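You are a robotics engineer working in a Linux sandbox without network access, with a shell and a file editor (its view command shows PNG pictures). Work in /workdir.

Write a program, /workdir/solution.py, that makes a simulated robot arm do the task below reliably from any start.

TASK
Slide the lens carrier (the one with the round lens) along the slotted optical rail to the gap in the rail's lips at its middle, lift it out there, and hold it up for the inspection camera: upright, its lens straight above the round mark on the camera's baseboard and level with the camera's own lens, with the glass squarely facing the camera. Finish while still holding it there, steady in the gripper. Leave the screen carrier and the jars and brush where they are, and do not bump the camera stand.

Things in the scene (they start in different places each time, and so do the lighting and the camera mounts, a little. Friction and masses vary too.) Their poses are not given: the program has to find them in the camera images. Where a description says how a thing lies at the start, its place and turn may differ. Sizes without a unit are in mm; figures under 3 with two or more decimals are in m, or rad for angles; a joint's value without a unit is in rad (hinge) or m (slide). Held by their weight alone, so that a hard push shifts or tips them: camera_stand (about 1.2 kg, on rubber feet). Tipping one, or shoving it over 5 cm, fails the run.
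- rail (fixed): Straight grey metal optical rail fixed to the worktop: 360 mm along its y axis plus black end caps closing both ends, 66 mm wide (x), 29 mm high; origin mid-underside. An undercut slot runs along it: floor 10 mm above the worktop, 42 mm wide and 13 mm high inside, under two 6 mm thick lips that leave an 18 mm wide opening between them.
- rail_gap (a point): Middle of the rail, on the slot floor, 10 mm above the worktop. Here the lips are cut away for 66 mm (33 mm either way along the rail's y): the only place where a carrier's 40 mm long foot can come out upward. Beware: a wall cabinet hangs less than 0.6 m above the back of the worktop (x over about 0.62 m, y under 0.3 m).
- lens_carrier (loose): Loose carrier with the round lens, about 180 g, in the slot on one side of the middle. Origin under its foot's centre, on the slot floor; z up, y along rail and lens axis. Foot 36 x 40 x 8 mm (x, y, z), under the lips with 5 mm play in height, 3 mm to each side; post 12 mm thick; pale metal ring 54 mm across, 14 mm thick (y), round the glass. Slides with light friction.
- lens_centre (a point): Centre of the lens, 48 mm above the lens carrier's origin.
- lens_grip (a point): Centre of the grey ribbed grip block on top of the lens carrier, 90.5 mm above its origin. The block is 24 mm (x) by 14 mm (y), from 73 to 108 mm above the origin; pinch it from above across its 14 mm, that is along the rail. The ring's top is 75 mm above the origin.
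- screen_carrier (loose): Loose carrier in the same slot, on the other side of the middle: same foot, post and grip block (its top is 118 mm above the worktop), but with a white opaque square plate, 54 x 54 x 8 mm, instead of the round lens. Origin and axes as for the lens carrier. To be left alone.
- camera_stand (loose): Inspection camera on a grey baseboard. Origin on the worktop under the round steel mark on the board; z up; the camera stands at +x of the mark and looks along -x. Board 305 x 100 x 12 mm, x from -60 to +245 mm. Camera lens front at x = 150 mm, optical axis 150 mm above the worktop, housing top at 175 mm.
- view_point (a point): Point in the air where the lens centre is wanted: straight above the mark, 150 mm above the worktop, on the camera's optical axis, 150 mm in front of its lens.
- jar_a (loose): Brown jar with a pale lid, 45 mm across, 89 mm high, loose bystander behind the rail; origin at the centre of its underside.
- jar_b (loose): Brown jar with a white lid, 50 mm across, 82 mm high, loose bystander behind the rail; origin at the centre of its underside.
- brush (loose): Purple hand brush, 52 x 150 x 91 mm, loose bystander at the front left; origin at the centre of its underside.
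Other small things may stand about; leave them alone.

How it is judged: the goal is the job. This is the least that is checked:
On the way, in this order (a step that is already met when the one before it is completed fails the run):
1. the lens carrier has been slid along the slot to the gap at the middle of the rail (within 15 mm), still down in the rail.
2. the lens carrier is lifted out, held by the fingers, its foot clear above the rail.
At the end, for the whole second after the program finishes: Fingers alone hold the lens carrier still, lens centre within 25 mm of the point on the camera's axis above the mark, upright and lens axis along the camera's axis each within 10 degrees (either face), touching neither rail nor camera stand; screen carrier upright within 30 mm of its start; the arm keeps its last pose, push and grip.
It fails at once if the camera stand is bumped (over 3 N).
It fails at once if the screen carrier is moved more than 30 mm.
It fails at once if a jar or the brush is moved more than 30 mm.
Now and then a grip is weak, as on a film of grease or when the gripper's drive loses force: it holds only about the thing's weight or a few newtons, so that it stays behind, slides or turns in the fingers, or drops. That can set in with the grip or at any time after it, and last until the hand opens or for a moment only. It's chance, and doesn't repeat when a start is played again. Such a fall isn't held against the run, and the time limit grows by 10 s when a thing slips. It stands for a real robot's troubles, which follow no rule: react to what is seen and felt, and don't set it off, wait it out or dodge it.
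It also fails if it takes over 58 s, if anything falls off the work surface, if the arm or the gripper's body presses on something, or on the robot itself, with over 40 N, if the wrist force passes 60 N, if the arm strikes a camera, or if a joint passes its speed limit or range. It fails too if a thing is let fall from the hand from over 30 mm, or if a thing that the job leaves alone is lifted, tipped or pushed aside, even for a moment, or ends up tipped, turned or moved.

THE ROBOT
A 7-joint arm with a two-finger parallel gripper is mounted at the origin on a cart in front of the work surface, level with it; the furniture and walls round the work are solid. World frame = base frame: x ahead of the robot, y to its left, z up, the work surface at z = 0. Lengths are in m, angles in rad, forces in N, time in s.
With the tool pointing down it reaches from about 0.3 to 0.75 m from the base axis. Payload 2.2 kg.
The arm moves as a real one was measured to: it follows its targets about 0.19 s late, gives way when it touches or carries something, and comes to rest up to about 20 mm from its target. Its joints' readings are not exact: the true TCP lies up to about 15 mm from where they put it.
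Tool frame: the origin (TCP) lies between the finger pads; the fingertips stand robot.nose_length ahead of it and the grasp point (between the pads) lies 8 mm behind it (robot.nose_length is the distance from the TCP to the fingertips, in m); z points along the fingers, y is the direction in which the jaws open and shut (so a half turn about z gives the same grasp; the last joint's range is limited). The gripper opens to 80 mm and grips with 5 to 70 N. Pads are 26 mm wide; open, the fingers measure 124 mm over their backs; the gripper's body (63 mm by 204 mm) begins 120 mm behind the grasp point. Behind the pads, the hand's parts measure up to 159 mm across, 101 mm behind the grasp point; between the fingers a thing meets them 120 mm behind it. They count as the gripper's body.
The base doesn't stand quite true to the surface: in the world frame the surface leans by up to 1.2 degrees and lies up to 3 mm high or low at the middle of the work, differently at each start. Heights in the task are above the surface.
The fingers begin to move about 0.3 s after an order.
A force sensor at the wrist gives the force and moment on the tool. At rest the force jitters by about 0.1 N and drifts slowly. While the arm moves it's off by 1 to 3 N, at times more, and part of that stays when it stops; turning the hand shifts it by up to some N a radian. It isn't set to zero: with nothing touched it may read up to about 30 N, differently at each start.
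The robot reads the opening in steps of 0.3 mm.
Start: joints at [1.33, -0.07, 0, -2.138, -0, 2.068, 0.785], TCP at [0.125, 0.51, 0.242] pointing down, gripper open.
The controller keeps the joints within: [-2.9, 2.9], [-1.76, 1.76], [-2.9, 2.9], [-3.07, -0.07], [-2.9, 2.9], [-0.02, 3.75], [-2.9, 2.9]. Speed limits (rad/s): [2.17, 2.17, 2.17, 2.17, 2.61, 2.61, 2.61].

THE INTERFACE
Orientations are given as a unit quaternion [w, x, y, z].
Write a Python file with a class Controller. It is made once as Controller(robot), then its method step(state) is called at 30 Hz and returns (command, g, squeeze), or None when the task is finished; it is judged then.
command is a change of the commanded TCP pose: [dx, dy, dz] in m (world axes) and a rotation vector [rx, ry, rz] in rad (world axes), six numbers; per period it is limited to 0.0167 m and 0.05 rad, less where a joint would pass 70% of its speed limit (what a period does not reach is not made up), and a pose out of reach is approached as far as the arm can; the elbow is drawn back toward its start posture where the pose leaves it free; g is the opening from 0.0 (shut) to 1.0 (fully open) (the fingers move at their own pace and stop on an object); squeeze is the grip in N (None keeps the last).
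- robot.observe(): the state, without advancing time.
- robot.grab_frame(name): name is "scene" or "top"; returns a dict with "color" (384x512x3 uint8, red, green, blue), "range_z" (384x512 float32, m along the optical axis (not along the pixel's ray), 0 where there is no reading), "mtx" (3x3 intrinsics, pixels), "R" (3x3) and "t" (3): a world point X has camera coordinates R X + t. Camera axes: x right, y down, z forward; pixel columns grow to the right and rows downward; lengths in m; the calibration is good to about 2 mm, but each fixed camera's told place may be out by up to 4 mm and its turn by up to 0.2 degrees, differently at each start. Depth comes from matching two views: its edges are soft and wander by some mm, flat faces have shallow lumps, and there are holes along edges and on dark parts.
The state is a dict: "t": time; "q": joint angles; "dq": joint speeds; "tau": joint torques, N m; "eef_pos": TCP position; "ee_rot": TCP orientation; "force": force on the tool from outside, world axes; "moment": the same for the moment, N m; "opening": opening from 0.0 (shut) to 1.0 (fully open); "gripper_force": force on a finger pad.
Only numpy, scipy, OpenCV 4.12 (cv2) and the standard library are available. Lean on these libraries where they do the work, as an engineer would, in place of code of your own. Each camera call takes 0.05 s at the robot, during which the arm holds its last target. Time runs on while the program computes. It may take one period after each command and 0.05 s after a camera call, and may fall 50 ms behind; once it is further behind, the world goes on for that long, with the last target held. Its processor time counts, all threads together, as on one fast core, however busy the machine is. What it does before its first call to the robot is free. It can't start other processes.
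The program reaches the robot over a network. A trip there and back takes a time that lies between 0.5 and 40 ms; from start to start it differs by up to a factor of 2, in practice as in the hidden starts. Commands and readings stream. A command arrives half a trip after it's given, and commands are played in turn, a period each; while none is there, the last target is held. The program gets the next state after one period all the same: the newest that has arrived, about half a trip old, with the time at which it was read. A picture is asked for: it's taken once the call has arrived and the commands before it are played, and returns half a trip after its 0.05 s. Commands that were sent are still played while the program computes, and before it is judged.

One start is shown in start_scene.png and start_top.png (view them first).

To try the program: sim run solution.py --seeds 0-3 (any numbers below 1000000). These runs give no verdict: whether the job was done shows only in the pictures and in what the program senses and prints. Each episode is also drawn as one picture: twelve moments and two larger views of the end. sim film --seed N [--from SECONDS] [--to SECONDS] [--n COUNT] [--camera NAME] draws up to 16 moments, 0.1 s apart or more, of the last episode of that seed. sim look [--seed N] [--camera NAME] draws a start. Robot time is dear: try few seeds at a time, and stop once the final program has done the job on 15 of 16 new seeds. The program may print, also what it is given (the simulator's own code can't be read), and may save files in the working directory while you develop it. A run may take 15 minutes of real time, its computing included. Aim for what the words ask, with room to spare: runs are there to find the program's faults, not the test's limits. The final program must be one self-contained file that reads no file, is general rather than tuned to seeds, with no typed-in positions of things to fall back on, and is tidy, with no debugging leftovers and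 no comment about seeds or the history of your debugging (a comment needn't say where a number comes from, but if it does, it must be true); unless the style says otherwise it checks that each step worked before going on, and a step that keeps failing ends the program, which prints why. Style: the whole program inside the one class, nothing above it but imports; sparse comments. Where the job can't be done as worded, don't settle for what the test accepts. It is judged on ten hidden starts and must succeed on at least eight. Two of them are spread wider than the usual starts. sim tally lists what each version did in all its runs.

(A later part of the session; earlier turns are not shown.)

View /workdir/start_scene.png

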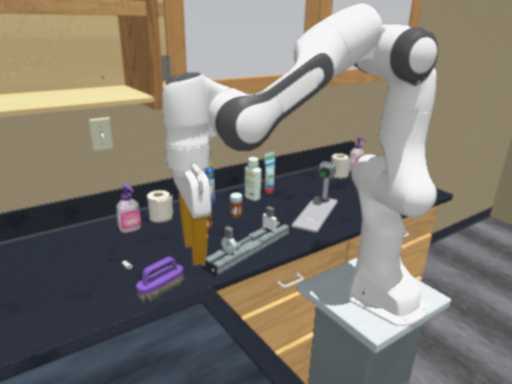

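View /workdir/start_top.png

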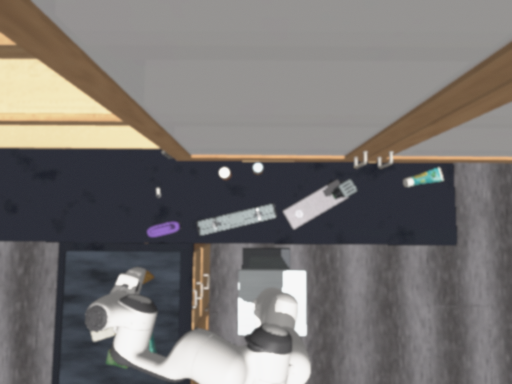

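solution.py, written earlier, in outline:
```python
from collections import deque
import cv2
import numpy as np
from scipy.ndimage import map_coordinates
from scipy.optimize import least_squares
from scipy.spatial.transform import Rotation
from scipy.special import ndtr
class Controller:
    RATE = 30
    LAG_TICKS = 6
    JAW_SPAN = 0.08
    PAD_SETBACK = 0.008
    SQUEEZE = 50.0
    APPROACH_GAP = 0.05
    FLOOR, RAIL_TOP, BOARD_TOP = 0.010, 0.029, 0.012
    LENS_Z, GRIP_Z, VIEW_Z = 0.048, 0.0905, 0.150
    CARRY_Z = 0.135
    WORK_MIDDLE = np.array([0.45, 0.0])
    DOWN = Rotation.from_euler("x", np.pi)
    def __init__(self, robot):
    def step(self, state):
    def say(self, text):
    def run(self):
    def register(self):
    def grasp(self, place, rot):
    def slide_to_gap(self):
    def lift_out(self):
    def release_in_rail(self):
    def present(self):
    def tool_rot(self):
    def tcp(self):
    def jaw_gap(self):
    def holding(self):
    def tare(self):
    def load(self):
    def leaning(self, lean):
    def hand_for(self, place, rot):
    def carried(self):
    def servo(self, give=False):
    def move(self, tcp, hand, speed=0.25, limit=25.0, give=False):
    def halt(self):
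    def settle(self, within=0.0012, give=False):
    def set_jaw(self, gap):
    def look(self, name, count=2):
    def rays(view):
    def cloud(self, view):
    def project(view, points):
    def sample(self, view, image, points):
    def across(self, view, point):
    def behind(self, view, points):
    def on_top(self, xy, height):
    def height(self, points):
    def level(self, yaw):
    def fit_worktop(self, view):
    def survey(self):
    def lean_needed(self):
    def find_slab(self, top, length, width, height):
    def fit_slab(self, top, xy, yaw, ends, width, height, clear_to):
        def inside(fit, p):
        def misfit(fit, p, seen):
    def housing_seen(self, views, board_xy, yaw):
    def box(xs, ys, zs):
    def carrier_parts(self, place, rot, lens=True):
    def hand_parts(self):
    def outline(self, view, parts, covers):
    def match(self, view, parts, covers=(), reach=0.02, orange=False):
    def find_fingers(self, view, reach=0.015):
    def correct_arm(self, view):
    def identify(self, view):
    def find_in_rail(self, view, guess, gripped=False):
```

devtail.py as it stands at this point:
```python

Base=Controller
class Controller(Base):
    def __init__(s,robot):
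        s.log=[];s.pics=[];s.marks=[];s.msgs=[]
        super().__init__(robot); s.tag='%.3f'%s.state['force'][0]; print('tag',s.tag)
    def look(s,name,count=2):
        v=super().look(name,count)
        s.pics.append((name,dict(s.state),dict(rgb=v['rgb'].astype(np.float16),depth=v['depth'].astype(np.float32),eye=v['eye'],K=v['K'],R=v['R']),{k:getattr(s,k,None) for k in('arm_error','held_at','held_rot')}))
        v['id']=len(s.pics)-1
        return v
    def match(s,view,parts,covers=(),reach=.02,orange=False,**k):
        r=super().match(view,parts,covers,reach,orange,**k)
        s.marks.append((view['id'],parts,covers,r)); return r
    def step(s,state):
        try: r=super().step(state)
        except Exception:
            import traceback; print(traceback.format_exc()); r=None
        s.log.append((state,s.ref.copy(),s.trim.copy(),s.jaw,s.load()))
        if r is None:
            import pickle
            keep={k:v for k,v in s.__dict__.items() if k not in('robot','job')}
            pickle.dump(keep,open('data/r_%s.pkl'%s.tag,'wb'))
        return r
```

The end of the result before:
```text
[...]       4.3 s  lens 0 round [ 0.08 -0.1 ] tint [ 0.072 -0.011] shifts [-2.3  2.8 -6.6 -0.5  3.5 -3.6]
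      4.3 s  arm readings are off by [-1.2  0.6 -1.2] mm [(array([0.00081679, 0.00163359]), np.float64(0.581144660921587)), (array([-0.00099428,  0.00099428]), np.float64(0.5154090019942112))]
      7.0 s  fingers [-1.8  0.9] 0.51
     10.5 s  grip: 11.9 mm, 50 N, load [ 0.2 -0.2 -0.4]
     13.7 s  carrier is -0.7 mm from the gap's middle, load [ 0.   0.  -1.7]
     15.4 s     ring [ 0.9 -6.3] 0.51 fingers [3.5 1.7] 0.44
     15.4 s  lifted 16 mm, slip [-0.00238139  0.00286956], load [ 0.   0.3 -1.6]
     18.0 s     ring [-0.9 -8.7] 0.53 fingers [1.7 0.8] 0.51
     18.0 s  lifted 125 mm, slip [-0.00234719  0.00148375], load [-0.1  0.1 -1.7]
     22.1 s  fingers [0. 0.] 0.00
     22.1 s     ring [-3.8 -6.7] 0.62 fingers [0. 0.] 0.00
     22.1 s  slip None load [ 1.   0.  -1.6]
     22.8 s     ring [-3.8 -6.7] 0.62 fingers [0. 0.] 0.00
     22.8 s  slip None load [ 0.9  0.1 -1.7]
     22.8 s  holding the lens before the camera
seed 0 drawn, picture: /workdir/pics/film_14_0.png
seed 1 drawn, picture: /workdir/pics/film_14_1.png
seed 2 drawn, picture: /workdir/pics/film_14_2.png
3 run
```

```bash
cd /workdir; cat > show.py <<'E'
import pickle,sys,numpy as np,cv2
from solution import Controller
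def load(tag):
    c=Controller.__new__(Controller); c.__dict__.update(pickle.load(open('data/r_%s.pkl'%tag,'rb')))
    c.robot=type('R',(),{'nose_length':.011}); return c
def tiles(c,first=2):
    T=[]
    for i,(name,st,v,ex) in enumerate(c.pics):
        if i<first: continue
        u,w,_=c.project(v,st['eef_pos']-[0,0,.03]); o=np.array([int(u)-32,int(w)-40])
        im=cv2.resize(np.pad(v['rgb'].astype(np.uint8),((80,80),(80,80),(0,0)))[o[1]+80:o[1]+160,o[0]+80:o[0]+144],None,fx=5,fy=5,interpolation=cv2.INTER_CUBIC)
        for k,parts,cov,r in c.marks:
            if k!=i: continue
            rows=c.outline(v,parts,cov)
            if len(rows)==0: continue
            p=rows[:,:2]+r[0]*v['K'][0,0]/c.project(v,parts[0].mean(0))[2]
            for q in ((p-o+.5)*5).astype(int): cv2.circle(im,tuple(map(int,q)),1,(255,0,0),-1)
        cv2.putText(im,'%.1f'%st['t'],(3,15),0,.5,(255,255,0),1); T.append(im[...,::-1])
    return T
if __name__=='__main__':
    T=sum((tiles(load(t),int(sys.argv[1])) for t in sys.argv[2:]),[])
    T+=[T[0]*0]*(-len(T)%5)
    cv2.imwrite('a.png',np.vstack([np.hstack(T[i:i+5]) for i in range(0,len(T),5)]))
E
python3 show.py 4 8.727 2.600 -0.650
```

View /workdir/a.png

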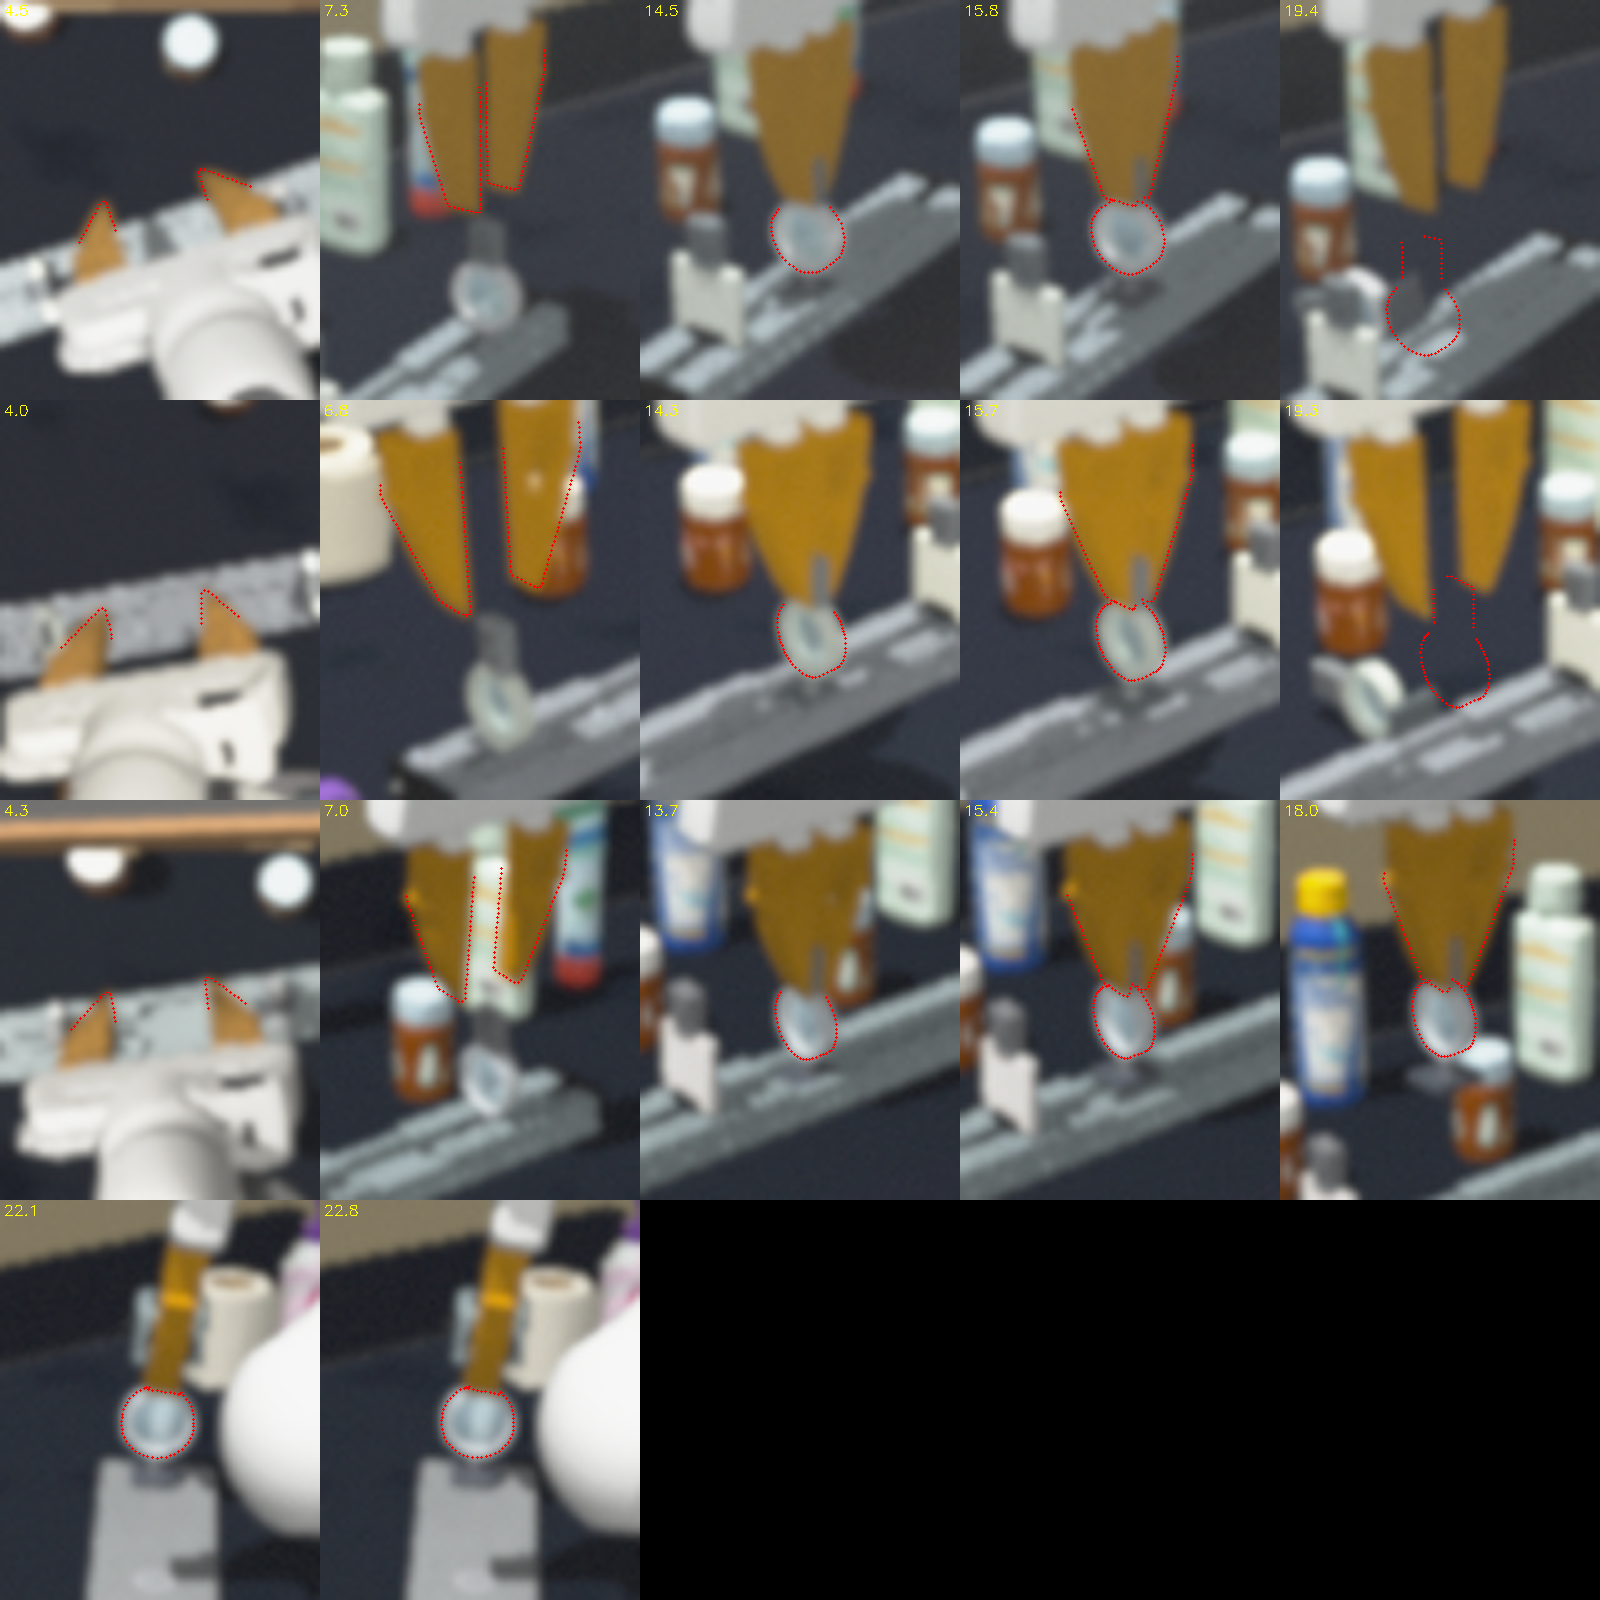

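```bash
cd /workdir; cat > lg.py <<'E'
from show import *
np.set_printoptions(precision=1,suppress=True,linewidth=170,floatmode='fixed',sign=' ')
from scipy.spatial.transform import Rotation
c=load(sys.argv[1]);a,b,n=map(float,sys.argv[2:5]);Ri=c.rail_rot.inv()
for st,ref,trim,jaw,ld in c.log[::int(n)]:
    if a<=st['t']<=b:
        e=c.pics[min(4,len(c.pics)-1)][3]['arm_error'] if 0 else c.arm_error
        r=(Ri*Rotation.from_quat(np.roll(st['ee_rot'],-1))*c.DOWN).as_rotvec(degrees=True)
        print('%5.2f'%st['t'],Ri.apply(ref+e-c.gap)*1e3,Ri.apply(st['eef_pos']-ref)*1e3,'trim',Ri.apply(trim)*1e3,'rot',r,'F',Ri.apply(ld),'%.1f %.0f'%(st['opening']*80,st['gripper_force']))
E
python3 lg.py 8.727 7 19 4
```

```text
 7.06 [  -1.1 -112.2  130.8] [ 3.6 -2.4 -1.7] trim [-3.1  3.9  7.8] rot [-0.1  0.5  0.0] F [ 2.2 -3.6 -0.1] 49.9 0
 7.19 [  -1.1 -112.2  130.8] [ 4.1 -2.3  0.3] trim [-4.4  4.6  7.9] rot [-0.0  0.3 -0.0] F [ 2.3 -3.5  0.1] 49.9 0
 7.49 [  -1.1 -112.2  130.2] [ 2.9 -1.3  3.0] trim [-5.6  5.3  7.4] rot [ 0.1  0.1 -0.0] F [-0.0 -0.1 -0.1] 49.9 0
 7.62 [  -1.0 -112.2  125.6] [ 1.8 -0.9  7.6] trim [-6.4  5.6  6.7] rot [ 0.1  0.1 -0.0] F [ 0.1 -0.2 -0.2] 49.9 0
 7.76 [  -0.8 -112.2  117.2] [  0.2   0.0  14.8] trim [-6.7  5.7  6.0] rot [ 0.2  0.2 -0.0] F [ 0.2 -0.1 -0.0] 49.9 0
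 7.89 [  -0.6 -112.3  106.7] [-3.7  2.2 21.9] trim [-6.4  5.5  5.0] rot [ 0.5  0.6  0.0] F [ 0.3 -0.1  0.2] 49.9 0
 8.03 [  -0.3 -112.3   96.2] [-7.0  4.4 27.0] trim [-5.5  4.9  3.5] rot [ 0.7  0.7  0.1] F [-0.1 -0.1  0.2] 49.9 0
 8.16 [  -0.1 -112.3   87.8] [-8.2  5.3 26.5] trim [-4.2  4.1  1.3] rot [ 0.8  0.5  0.1] F [-0.3  0.0  0.3] 49.9 0
 8.29 [  -0.0 -112.3   83.1] [-8.1  5.2 19.6] trim [-2.4  2.9 -1.3] rot [ 0.7  0.3  0.1] F [-0.2 -0.1  0.2] 49.9 0
 8.43 [   0.0 -112.3   82.5] [-7.0  4.5  8.9] trim [-0.2  1.4 -3.8] rot [ 0.5  0.4  0.1] F [-0.3 -0.5  0.0] 49.9 0
 8.56 [   0.0 -112.3   82.5] [-5.5  3.2  0.7] trim [ 1.8  0.2 -4.8] rot [ 0.3  0.4  0.1] F [-0.2 -0.1 -0.2] 49.9 0
 8.69 [   0.0 -112.3   82.5] [-4.3  2.2 -3.8] trim [ 3.4 -0.6 -4.0] rot [ 0.2  0.3  0.1] F [-0.2 -0.4 -0.5] 49.9 0
 8.82 [   0.0 -112.3   82.5] [-3.4  1.5 -4.9] trim [ 4.6 -1.2 -2.5] rot [ 0.1  0.2  0.0] F [ 0.0 -0.2 -0.3] 49.9 0
 8.96 [   0.0 -112.3   82.5] [-2.7  1.0 -4.6] trim [ 5.6 -1.6 -0.9] rot [ 0.0  0.0  0.0] F [-0.2 -0.2 -0.1] 49.9 0
 9.09 [   0.0 -112.3   82.5] [-1.8  0.5 -3.9] trim [ 6.4 -1.8  0.5] rot [-0.0 -0.1  0.0] F [-0.4 -0.3  0.0] 49.9 0
 9.22 [   0.0 -112.3   82.5] [-0.3 -0.1 -2.7] trim [ 6.7 -1.9  1.6] rot [-0.1 -0.2  0.0] F [-0.3 -0.3  0.0] 49.9 0
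 9.36 [   0.0 -112.3   82.5] [ 1.2 -0.7 -1.6] trim [ 6.4 -1.7  2.3] rot [-0.1 -0.4  0.0] F [-0.1 -0.2  0.0] 49.9 0
 9.49 [   0.0 -112.3   82.5] [ 2.2 -1.0 -0.9] trim [ 5.8 -1.4  2.7] rot [-0.2 -0.5  0.0] F [-0.1 -0.2  0.1] 49.9 0
 9.62 [   0.0 -112.3   82.5] [ 2.6 -1.1 -0.5] trim [ 5.0 -1.1  2.9] rot [-0.2 -0.5  0.0] F [-0.0 -0.3 -0.0] 49.9 0
 9.76 [   0.0 -112.3   82.5] [ 2.7 -1.0 -0.5] trim [ 4.1 -0.7  3.0] rot [-0.2 -0.5  0.0] F [-0.1 -0.3 -0.0] 49.9 0
 9.89 [   0.0 -112.3   82.5] [ 2.7 -1.0 -0.5] trim [ 3.4 -0.4  3.2] rot [-0.2 -0.5  0.0] F [ 0.0  0.0  0.0] 49.9 0
10.03 [   0.0 -112.3   82.5] [ 2.7 -1.0 -0.5] trim [ 3.4 -0.4  3.2] rot [-0.2 -0.5  0.0] F [ 0.1 -0.0  0.0] 49.9 0
10.16 [   0.0 -112.3   82.5] [ 2.7 -1.0 -0.5] trim [ 3.4 -0.4  3.2] rot [-0.2 -0.5  0.0] F [ 0.1  0.0  0.0] 49.9 0
10.29 [   0.0 -112.3   82.5] [ 2.7 -1.0 -0.5] trim [ 3.4 -0.4  3.2] rot [-0.2 -0.5  0.0] F [ 0.1  0.0  0.1] 46.5 0
10.43 [   0.0 -112.3   82.5] [ 2.7 -1.0 -0.5] trim [ 3.4 -0.4  3.2] rot [-0.2 -0.5  0.0] F [ 0.1 -0.0  0.1] 34.3 0
10.56 [   0.0 -112.3   82.5] [ 2.7 -1.0 -0.5] trim [ 3.4 -0.4  3.2] rot [-0.2 -0.5  0.0] F [ 0.1 -0.0  0.1] 21.1 0
10.69 [   0.0 -112.3   82.5] [ 2.7 -1.2 -0.5] trim [ 3.4 -0.4  3.2] rot [-0.2 -0.6  0.0] F [ 0.0 -0.3  0.1] 11.6 50
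10.82 [   0.0 -112.2   82.5] [ 2.7 -1.2 -0.5] trim [ 3.2 -0.3  3.2] rot [-0.2 -0.6  0.0] F [ 0.0 -0.2 -0.4] 11.6 50
10.96 [   0.0 -110.7   82.5] [ 2.7 -2.8 -0.5] trim [ 2.3  0.0  3.3] rot [-0.2 -0.6 -0.0] F [ 0.1 -0.2 -0.5] 11.6 50
11.09 [   0.1 -107.2   82.5] [ 2.6 -6.2 -0.5] trim [ 1.4  0.5  3.5] rot [-0.1 -0.6  0.0] F [ 0.0 -0.3 -0.4] 11.6 50
11.22 [   0.3 -101.9   82.6] [  2.7 -10.5  -0.6] trim [ 0.6  1.2  3.6] rot [-0.1 -0.5  0.1] F [-0.2 -0.6  0.4] 11.6 50
11.36 [  0.4 -94.9  82.7] [  3.4 -15.2  -0.7] trim [-0.2  2.3  3.8] rot [-0.1 -0.5  0.4] F [-0.6 -1.1  2.0] 11.6 50
11.49 [  0.6 -86.5  82.7] [  4.3 -19.0  -0.8] trim [-1.1  3.6  3.9] rot [-0.1 -0.4  1.0] F [-0.2 -1.1  1.8] 11.6 50
11.62 [  0.9 -76.9  82.8] [  5.2 -21.9  -0.8] trim [-2.1  5.1  4.1] rot [ 0.1 -0.2  1.5] F [-0.3 -0.7  1.6] 11.6 50
11.76 [  1.1 -66.7  82.9] [  5.4 -24.0  -0.8] trim [-3.1  6.5  4.2] rot [ 0.2  0.1  1.4] F [-0.6 -1.2  1.8] 11.6 50
11.89 [  1.4 -56.0  83.0] [  5.3 -24.8  -0.9] trim [-4.0  8.0  4.3] rot [ 0.2  0.2  1.2] F [-0.3 -1.1  1.2] 11.6 50
12.03 [  1.6 -45.4  83.1] [  4.7 -23.4  -1.1] trim [-4.8  9.2  4.4] rot [ 0.3  0.3  1.0] F [ 0.4 -1.1  0.5] 11.6 50
12.16 [  1.9 -35.1  83.2] [  3.7 -20.5  -1.2] trim [-5.5 10.1  4.6] rot [ 0.3  0.4  0.9] F [ 0.5 -0.5  0.2] 11.6 50
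12.29 [  2.1 -25.6  83.3] [  2.2 -17.4  -1.2] trim [-6.1 10.7  4.8] rot [ 0.3  0.6  0.8] F [ 0.3 -0.1  0.0] 11.6 50
12.43 [  2.3 -17.2  83.4] [  0.7 -14.1  -1.3] trim [-6.3 11.0  5.0] rot [ 0.3  0.7  0.6] F [ 0.2  0.1 -0.4] 11.6 50
12.56 [  2.5 -10.2  83.4] [ -0.4 -10.7  -1.3] trim [-6.4 11.1  5.2] rot [ 0.3  0.7  0.5] F [ 0.8  0.3 -1.1] 11.6 50
12.69 [ 2.6 -4.9 83.5] [-0.3 -6.9 -1.3] trim [-6.4 10.8  5.5] rot [ 0.3  0.8  0.5] F [ 1.7  0.0 -2.1] 11.6 50
12.82 [ 2.7 -1.4 83.5] [-0.4 -3.4 -1.0] trim [-6.3 10.2  5.8] rot [ 0.3  0.8  0.4] F [ 1.9  0.0 -2.2] 11.6 50
12.96 [  2.7   0.2  83.5] [-0.4 -0.2 -0.5] trim [-6.2  9.3  6.0] rot [ 0.3  0.7  0.2] F [ 1.9 -0.2 -2.2] 11.6 50
13.09 [  2.7   0.2  83.5] [-0.6  2.4 -0.1] trim [-6.1  8.3  6.1] rot [ 0.2  0.5  0.1] F [ 1.9 -0.3 -2.1] 11.6 50
13.22 [  2.7   0.2  83.5] [-0.8  3.1  0.0] trim [-5.8  7.3  6.1] rot [ 0.2  0.3  0.0] F [ 1.9 -0.1 -2.1] 11.6 50
13.36 [  2.7   0.2  83.5] [-1.0  3.0  0.1] trim [-5.5  6.3  6.1] rot [ 0.1  0.2 -0.1] F [ 1.6  0.0 -2.1] 11.6 50
13.49 [  2.7   0.2  83.5] [-1.1  3.0  0.1] trim [-5.2  5.3  6.0] rot [ 0.1  0.1 -0.1] F [ 1.5  0.4 -1.9] 11.6 50
13.62 [  2.7   0.2  83.5] [-1.1  3.0  0.1] trim [-4.8  4.3  6.0] rot [ 0.1  0.1 -0.1] F [ 1.3  0.3 -1.8] 11.6 50
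13.76 [  2.7   0.2  83.5] [-1.1  3.0  0.1] trim [-4.5  3.3  6.0] rot [ 0.1  0.1 -0.1] F [ 1.1  0.2 -1.8] 11.6 50
13.89 [  2.7   0.2  83.5] [-1.1  2.7  0.0] trim [-4.1  2.4  6.0] rot [ 0.1  0.0 -0.1] F [ 1.1  0.4 -2.0] 11.6 50
14.03 [  2.7   0.2  83.5] [-1.1  2.0  0.1] trim [-3.7  1.6  5.9] rot [ 0.1  0.0 -0.2] F [ 1.0  0.5 -1.9] 11.6 50
14.16 [  2.7   0.2  83.5] [-1.1  1.1  0.1] trim [-3.4  1.1  5.9] rot [ 0.1 -0.0 -0.3] F [ 1.1  0.6 -2.0] 11.6 50
14.29 [  2.7   0.2  83.5] [-1.1  0.4  0.2] trim [-3.0  0.9  5.8] rot [ 0.1 -0.0 -0.4] F [ 1.1  0.5 -2.0] 11.6 50
14.43 [  2.7   0.2  83.5] [-1.1  0.1  0.2] trim [-2.7  0.9  5.8] rot [ 0.1 -0.0 -0.4] F [ 1.1  0.4 -2.1] 11.6 50
14.72 [  2.7   0.2  84.2] [-1.0  0.1 -0.5] trim [-2.3  0.8  5.7] rot [ 0.1 -0.0 -0.5] F [ 1.0  0.2 -2.1] 11.6 50
14.86 [  2.4   0.3  89.1] [-0.7  0.1 -5.4] trim [-2.0  0.8  5.6] rot [ 0.1 -0.0 -0.5] F [ 0.9 -0.0 -2.1] 11.6 50
14.99 [  1.9   0.3  95.7] [ -0.2   0.1 -11.8] trim [-1.7  0.7  5.9] rot [ 0.1 -0.1 -0.4] F [ 0.9 -0.0 -2.2] 11.6 50
15.12 [  1.7   0.4  99.6] [  1.0   0.1 -13.9] trim [-1.7  0.7  7.2] rot [ 0.1 -0.3 -0.4] F [ 0.0  0.3 -2.3] 11.6 50
15.26 [  1.7   0.4  99.8] [ 2.7  0.0 -9.5] trim [-2.3  0.6  9.7] rot [-0.0 -0.8 -0.4] F [ 0.1  0.2 -2.2] 11.6 50
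15.39 [  1.7   0.4  99.8] [ 2.6  0.2 -4.5] trim [-3.2  0.6 11.7] rot [-0.0 -0.9 -0.4] F [ 0.2  0.0 -2.1] 11.6 50
15.53 [  1.7   0.4  99.8] [ 1.3  0.6 -0.9] trim [-3.8  0.4 12.4] rot [-0.0 -0.8 -0.3] F [ 0.2  0.0 -1.8] 11.6 50
15.66 [  1.7   0.4  99.8] [-0.4  1.0  1.0] trim [-3.9  0.2 12.3] rot [ 0.0 -0.6 -0.3] F [ 0.3 -0.1 -2.0] 11.6 50
15.79 [  1.7   0.4  99.6] [-1.8  1.3  1.5] trim [-3.5 -0.2 11.9] rot [ 0.1 -0.4 -0.3] F [ 0.6  0.0 -2.1] 11.6 50
16.09 [  1.7   0.4  95.8] [-3.0  1.5  4.9] trim [-2.5 -0.7 11.6] rot [ 0.1 -0.1 -0.3] F [ 0.3  0.2 -2.1] 11.6 50
16.23 [  1.7   0.4  89.3] [-3.0  1.5 11.4] trim [-1.7 -1.1 11.2] rot [ 0.1 -0.1 -0.3] F [ 0.3  0.3 -2.2] 11.6 50
16.36 [  1.7   0.4  84.4] [-3.2  1.5 16.0] trim [-0.9 -1.5  9.7] rot [ 0.1 -0.1 -0.3] F [ 0.3  0.3 -2.0] 11.6 50
16.49 [  1.7   0.4  83.8] [-4.5  1.6 13.8] trim [-0.4 -1.7  8.4] rot [ 0.2  0.3 -0.3] F [ 0.2  0.1 -1.7] 11.6 50
16.62 [  1.7   0.4  83.8] [-5.4  1.7 10.4] trim [-0.4 -1.7  8.4] rot [ 0.2  0.6 -0.2] F [ 0.4  0.5  0.5] 11.6 50
16.76 [  1.7   0.4  83.8] [-5.3  1.7 10.4] trim [-0.4 -1.7  8.4] rot [ 0.2  0.6 -0.2] F [-0.1  0.6  2.2] 11.6 50
16.89 [  1.7   0.4  83.8] [-5.3  1.9 10.3] trim [-0.4 -1.7  8.4] rot [ 0.2  0.6 -0.2] F [ 0.0  0.6  1.1] 18.1 0
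17.02 [  1.7   0.4  83.8] [-5.7  1.7  9.4] trim [-0.4 -1.7  8.4] rot [ 0.2  0.8 -0.2] F [ 0.1  0.1  0.0] 30.6 0
17.16 [  1.7   0.4  83.8] [-6.0  1.4  8.9] trim [-0.4 -1.7  8.4] rot [ 0.2  0.8 -0.2] F [ 0.1  0.1  0.2] 43.8 0
17.29 [  1.7   0.4  83.8] [-6.1  1.4  8.8] trim [-0.4 -1.7  8.4] rot [ 0.2  0.8 -0.2] F [ 0.1  0.1  0.1] 49.6 0
17.43 [  1.7   0.4  83.8] [-6.1  1.5  8.8] trim [-0.4 -1.7  8.4] rot [ 0.2  0.8 -0.2] F [ 0.1  0.1  0.1] 49.9 0
17.56 [  1.7   0.4  93.2] [-6.0  1.5 -0.6] trim [ 1.4 -2.1  6.4] rot [ 0.2  0.8 -0.2] F [ 0.1  0.1  0.0] 49.9 0
17.69 [   1.7    0.4  114.3] [ -5.8   1.4 -21.6] trim [ 2.1 -2.3  5.5] rot [ 0.2  0.8 -0.2] F [-0.0  0.2 -0.1] 49.9 0
17.82 [   1.7    0.4  131.3] [ -0.9   0.5 -34.5] trim [ 2.3 -2.4  5.5] rot [ 0.1  0.3 -0.2] F [-0.3  0.3 -0.6] 49.9 0
17.96 [   1.7    0.4  133.8] [  4.4  -0.4 -24.1] trim [ 1.8 -2.3  7.6] rot [ 0.0 -0.1 -0.2] F [ 0.5  0.5 -0.7] 49.9 0
18.09 [   1.7    0.4  133.8] [ 7.4 -0.9 -7.6] trim [-0.3 -2.1 11.3] rot [-0.0 -0.5 -0.2] F [ 0.2  0.4  0.4] 49.9 0
18.23 [   1.7    0.4  133.8] [ 6.8 -0.7  1.9] trim [-2.7 -1.8 11.6] rot [-0.1 -0.7 -0.2] F [ 0.0 -0.0  0.6] 49.9 0
18.36 [   1.7    0.4  133.8] [ 4.7 -0.4  5.4] trim [-4.5 -1.6 10.2] rot [-0.1 -0.6 -0.1] F [ 0.0 -0.1  0.5] 49.9 0
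18.49 [   1.7    0.4  133.8] [ 3.2 -0.2  5.7] trim [-5.8 -1.5  8.2] rot [-0.1 -0.3 -0.1] F [ 0.1  0.0  0.4] 49.9 0
18.62 [   1.7    0.4  133.8] [ 2.1 -0.2  5.4] trim [-6.6 -1.5  6.4] rot [-0.0 -0.1 -0.1] F [ 0.1  0.1  0.2] 49.9 0
18.76 [   1.7    0.4  133.8] [ 1.6 -0.2  5.1] trim [-7.2 -1.4  4.6] rot [-0.0 -0.0 -0.1] F [ 0.2  0.2  0.0] 49.9 0
18.89 [   1.7    0.4  133.8] [ 0.3 -0.1  4.0] trim [-7.5 -1.3  3.2] rot [-0.0  0.1 -0.1] F [ 0.3  0.2  0.1] 49.9 0
```

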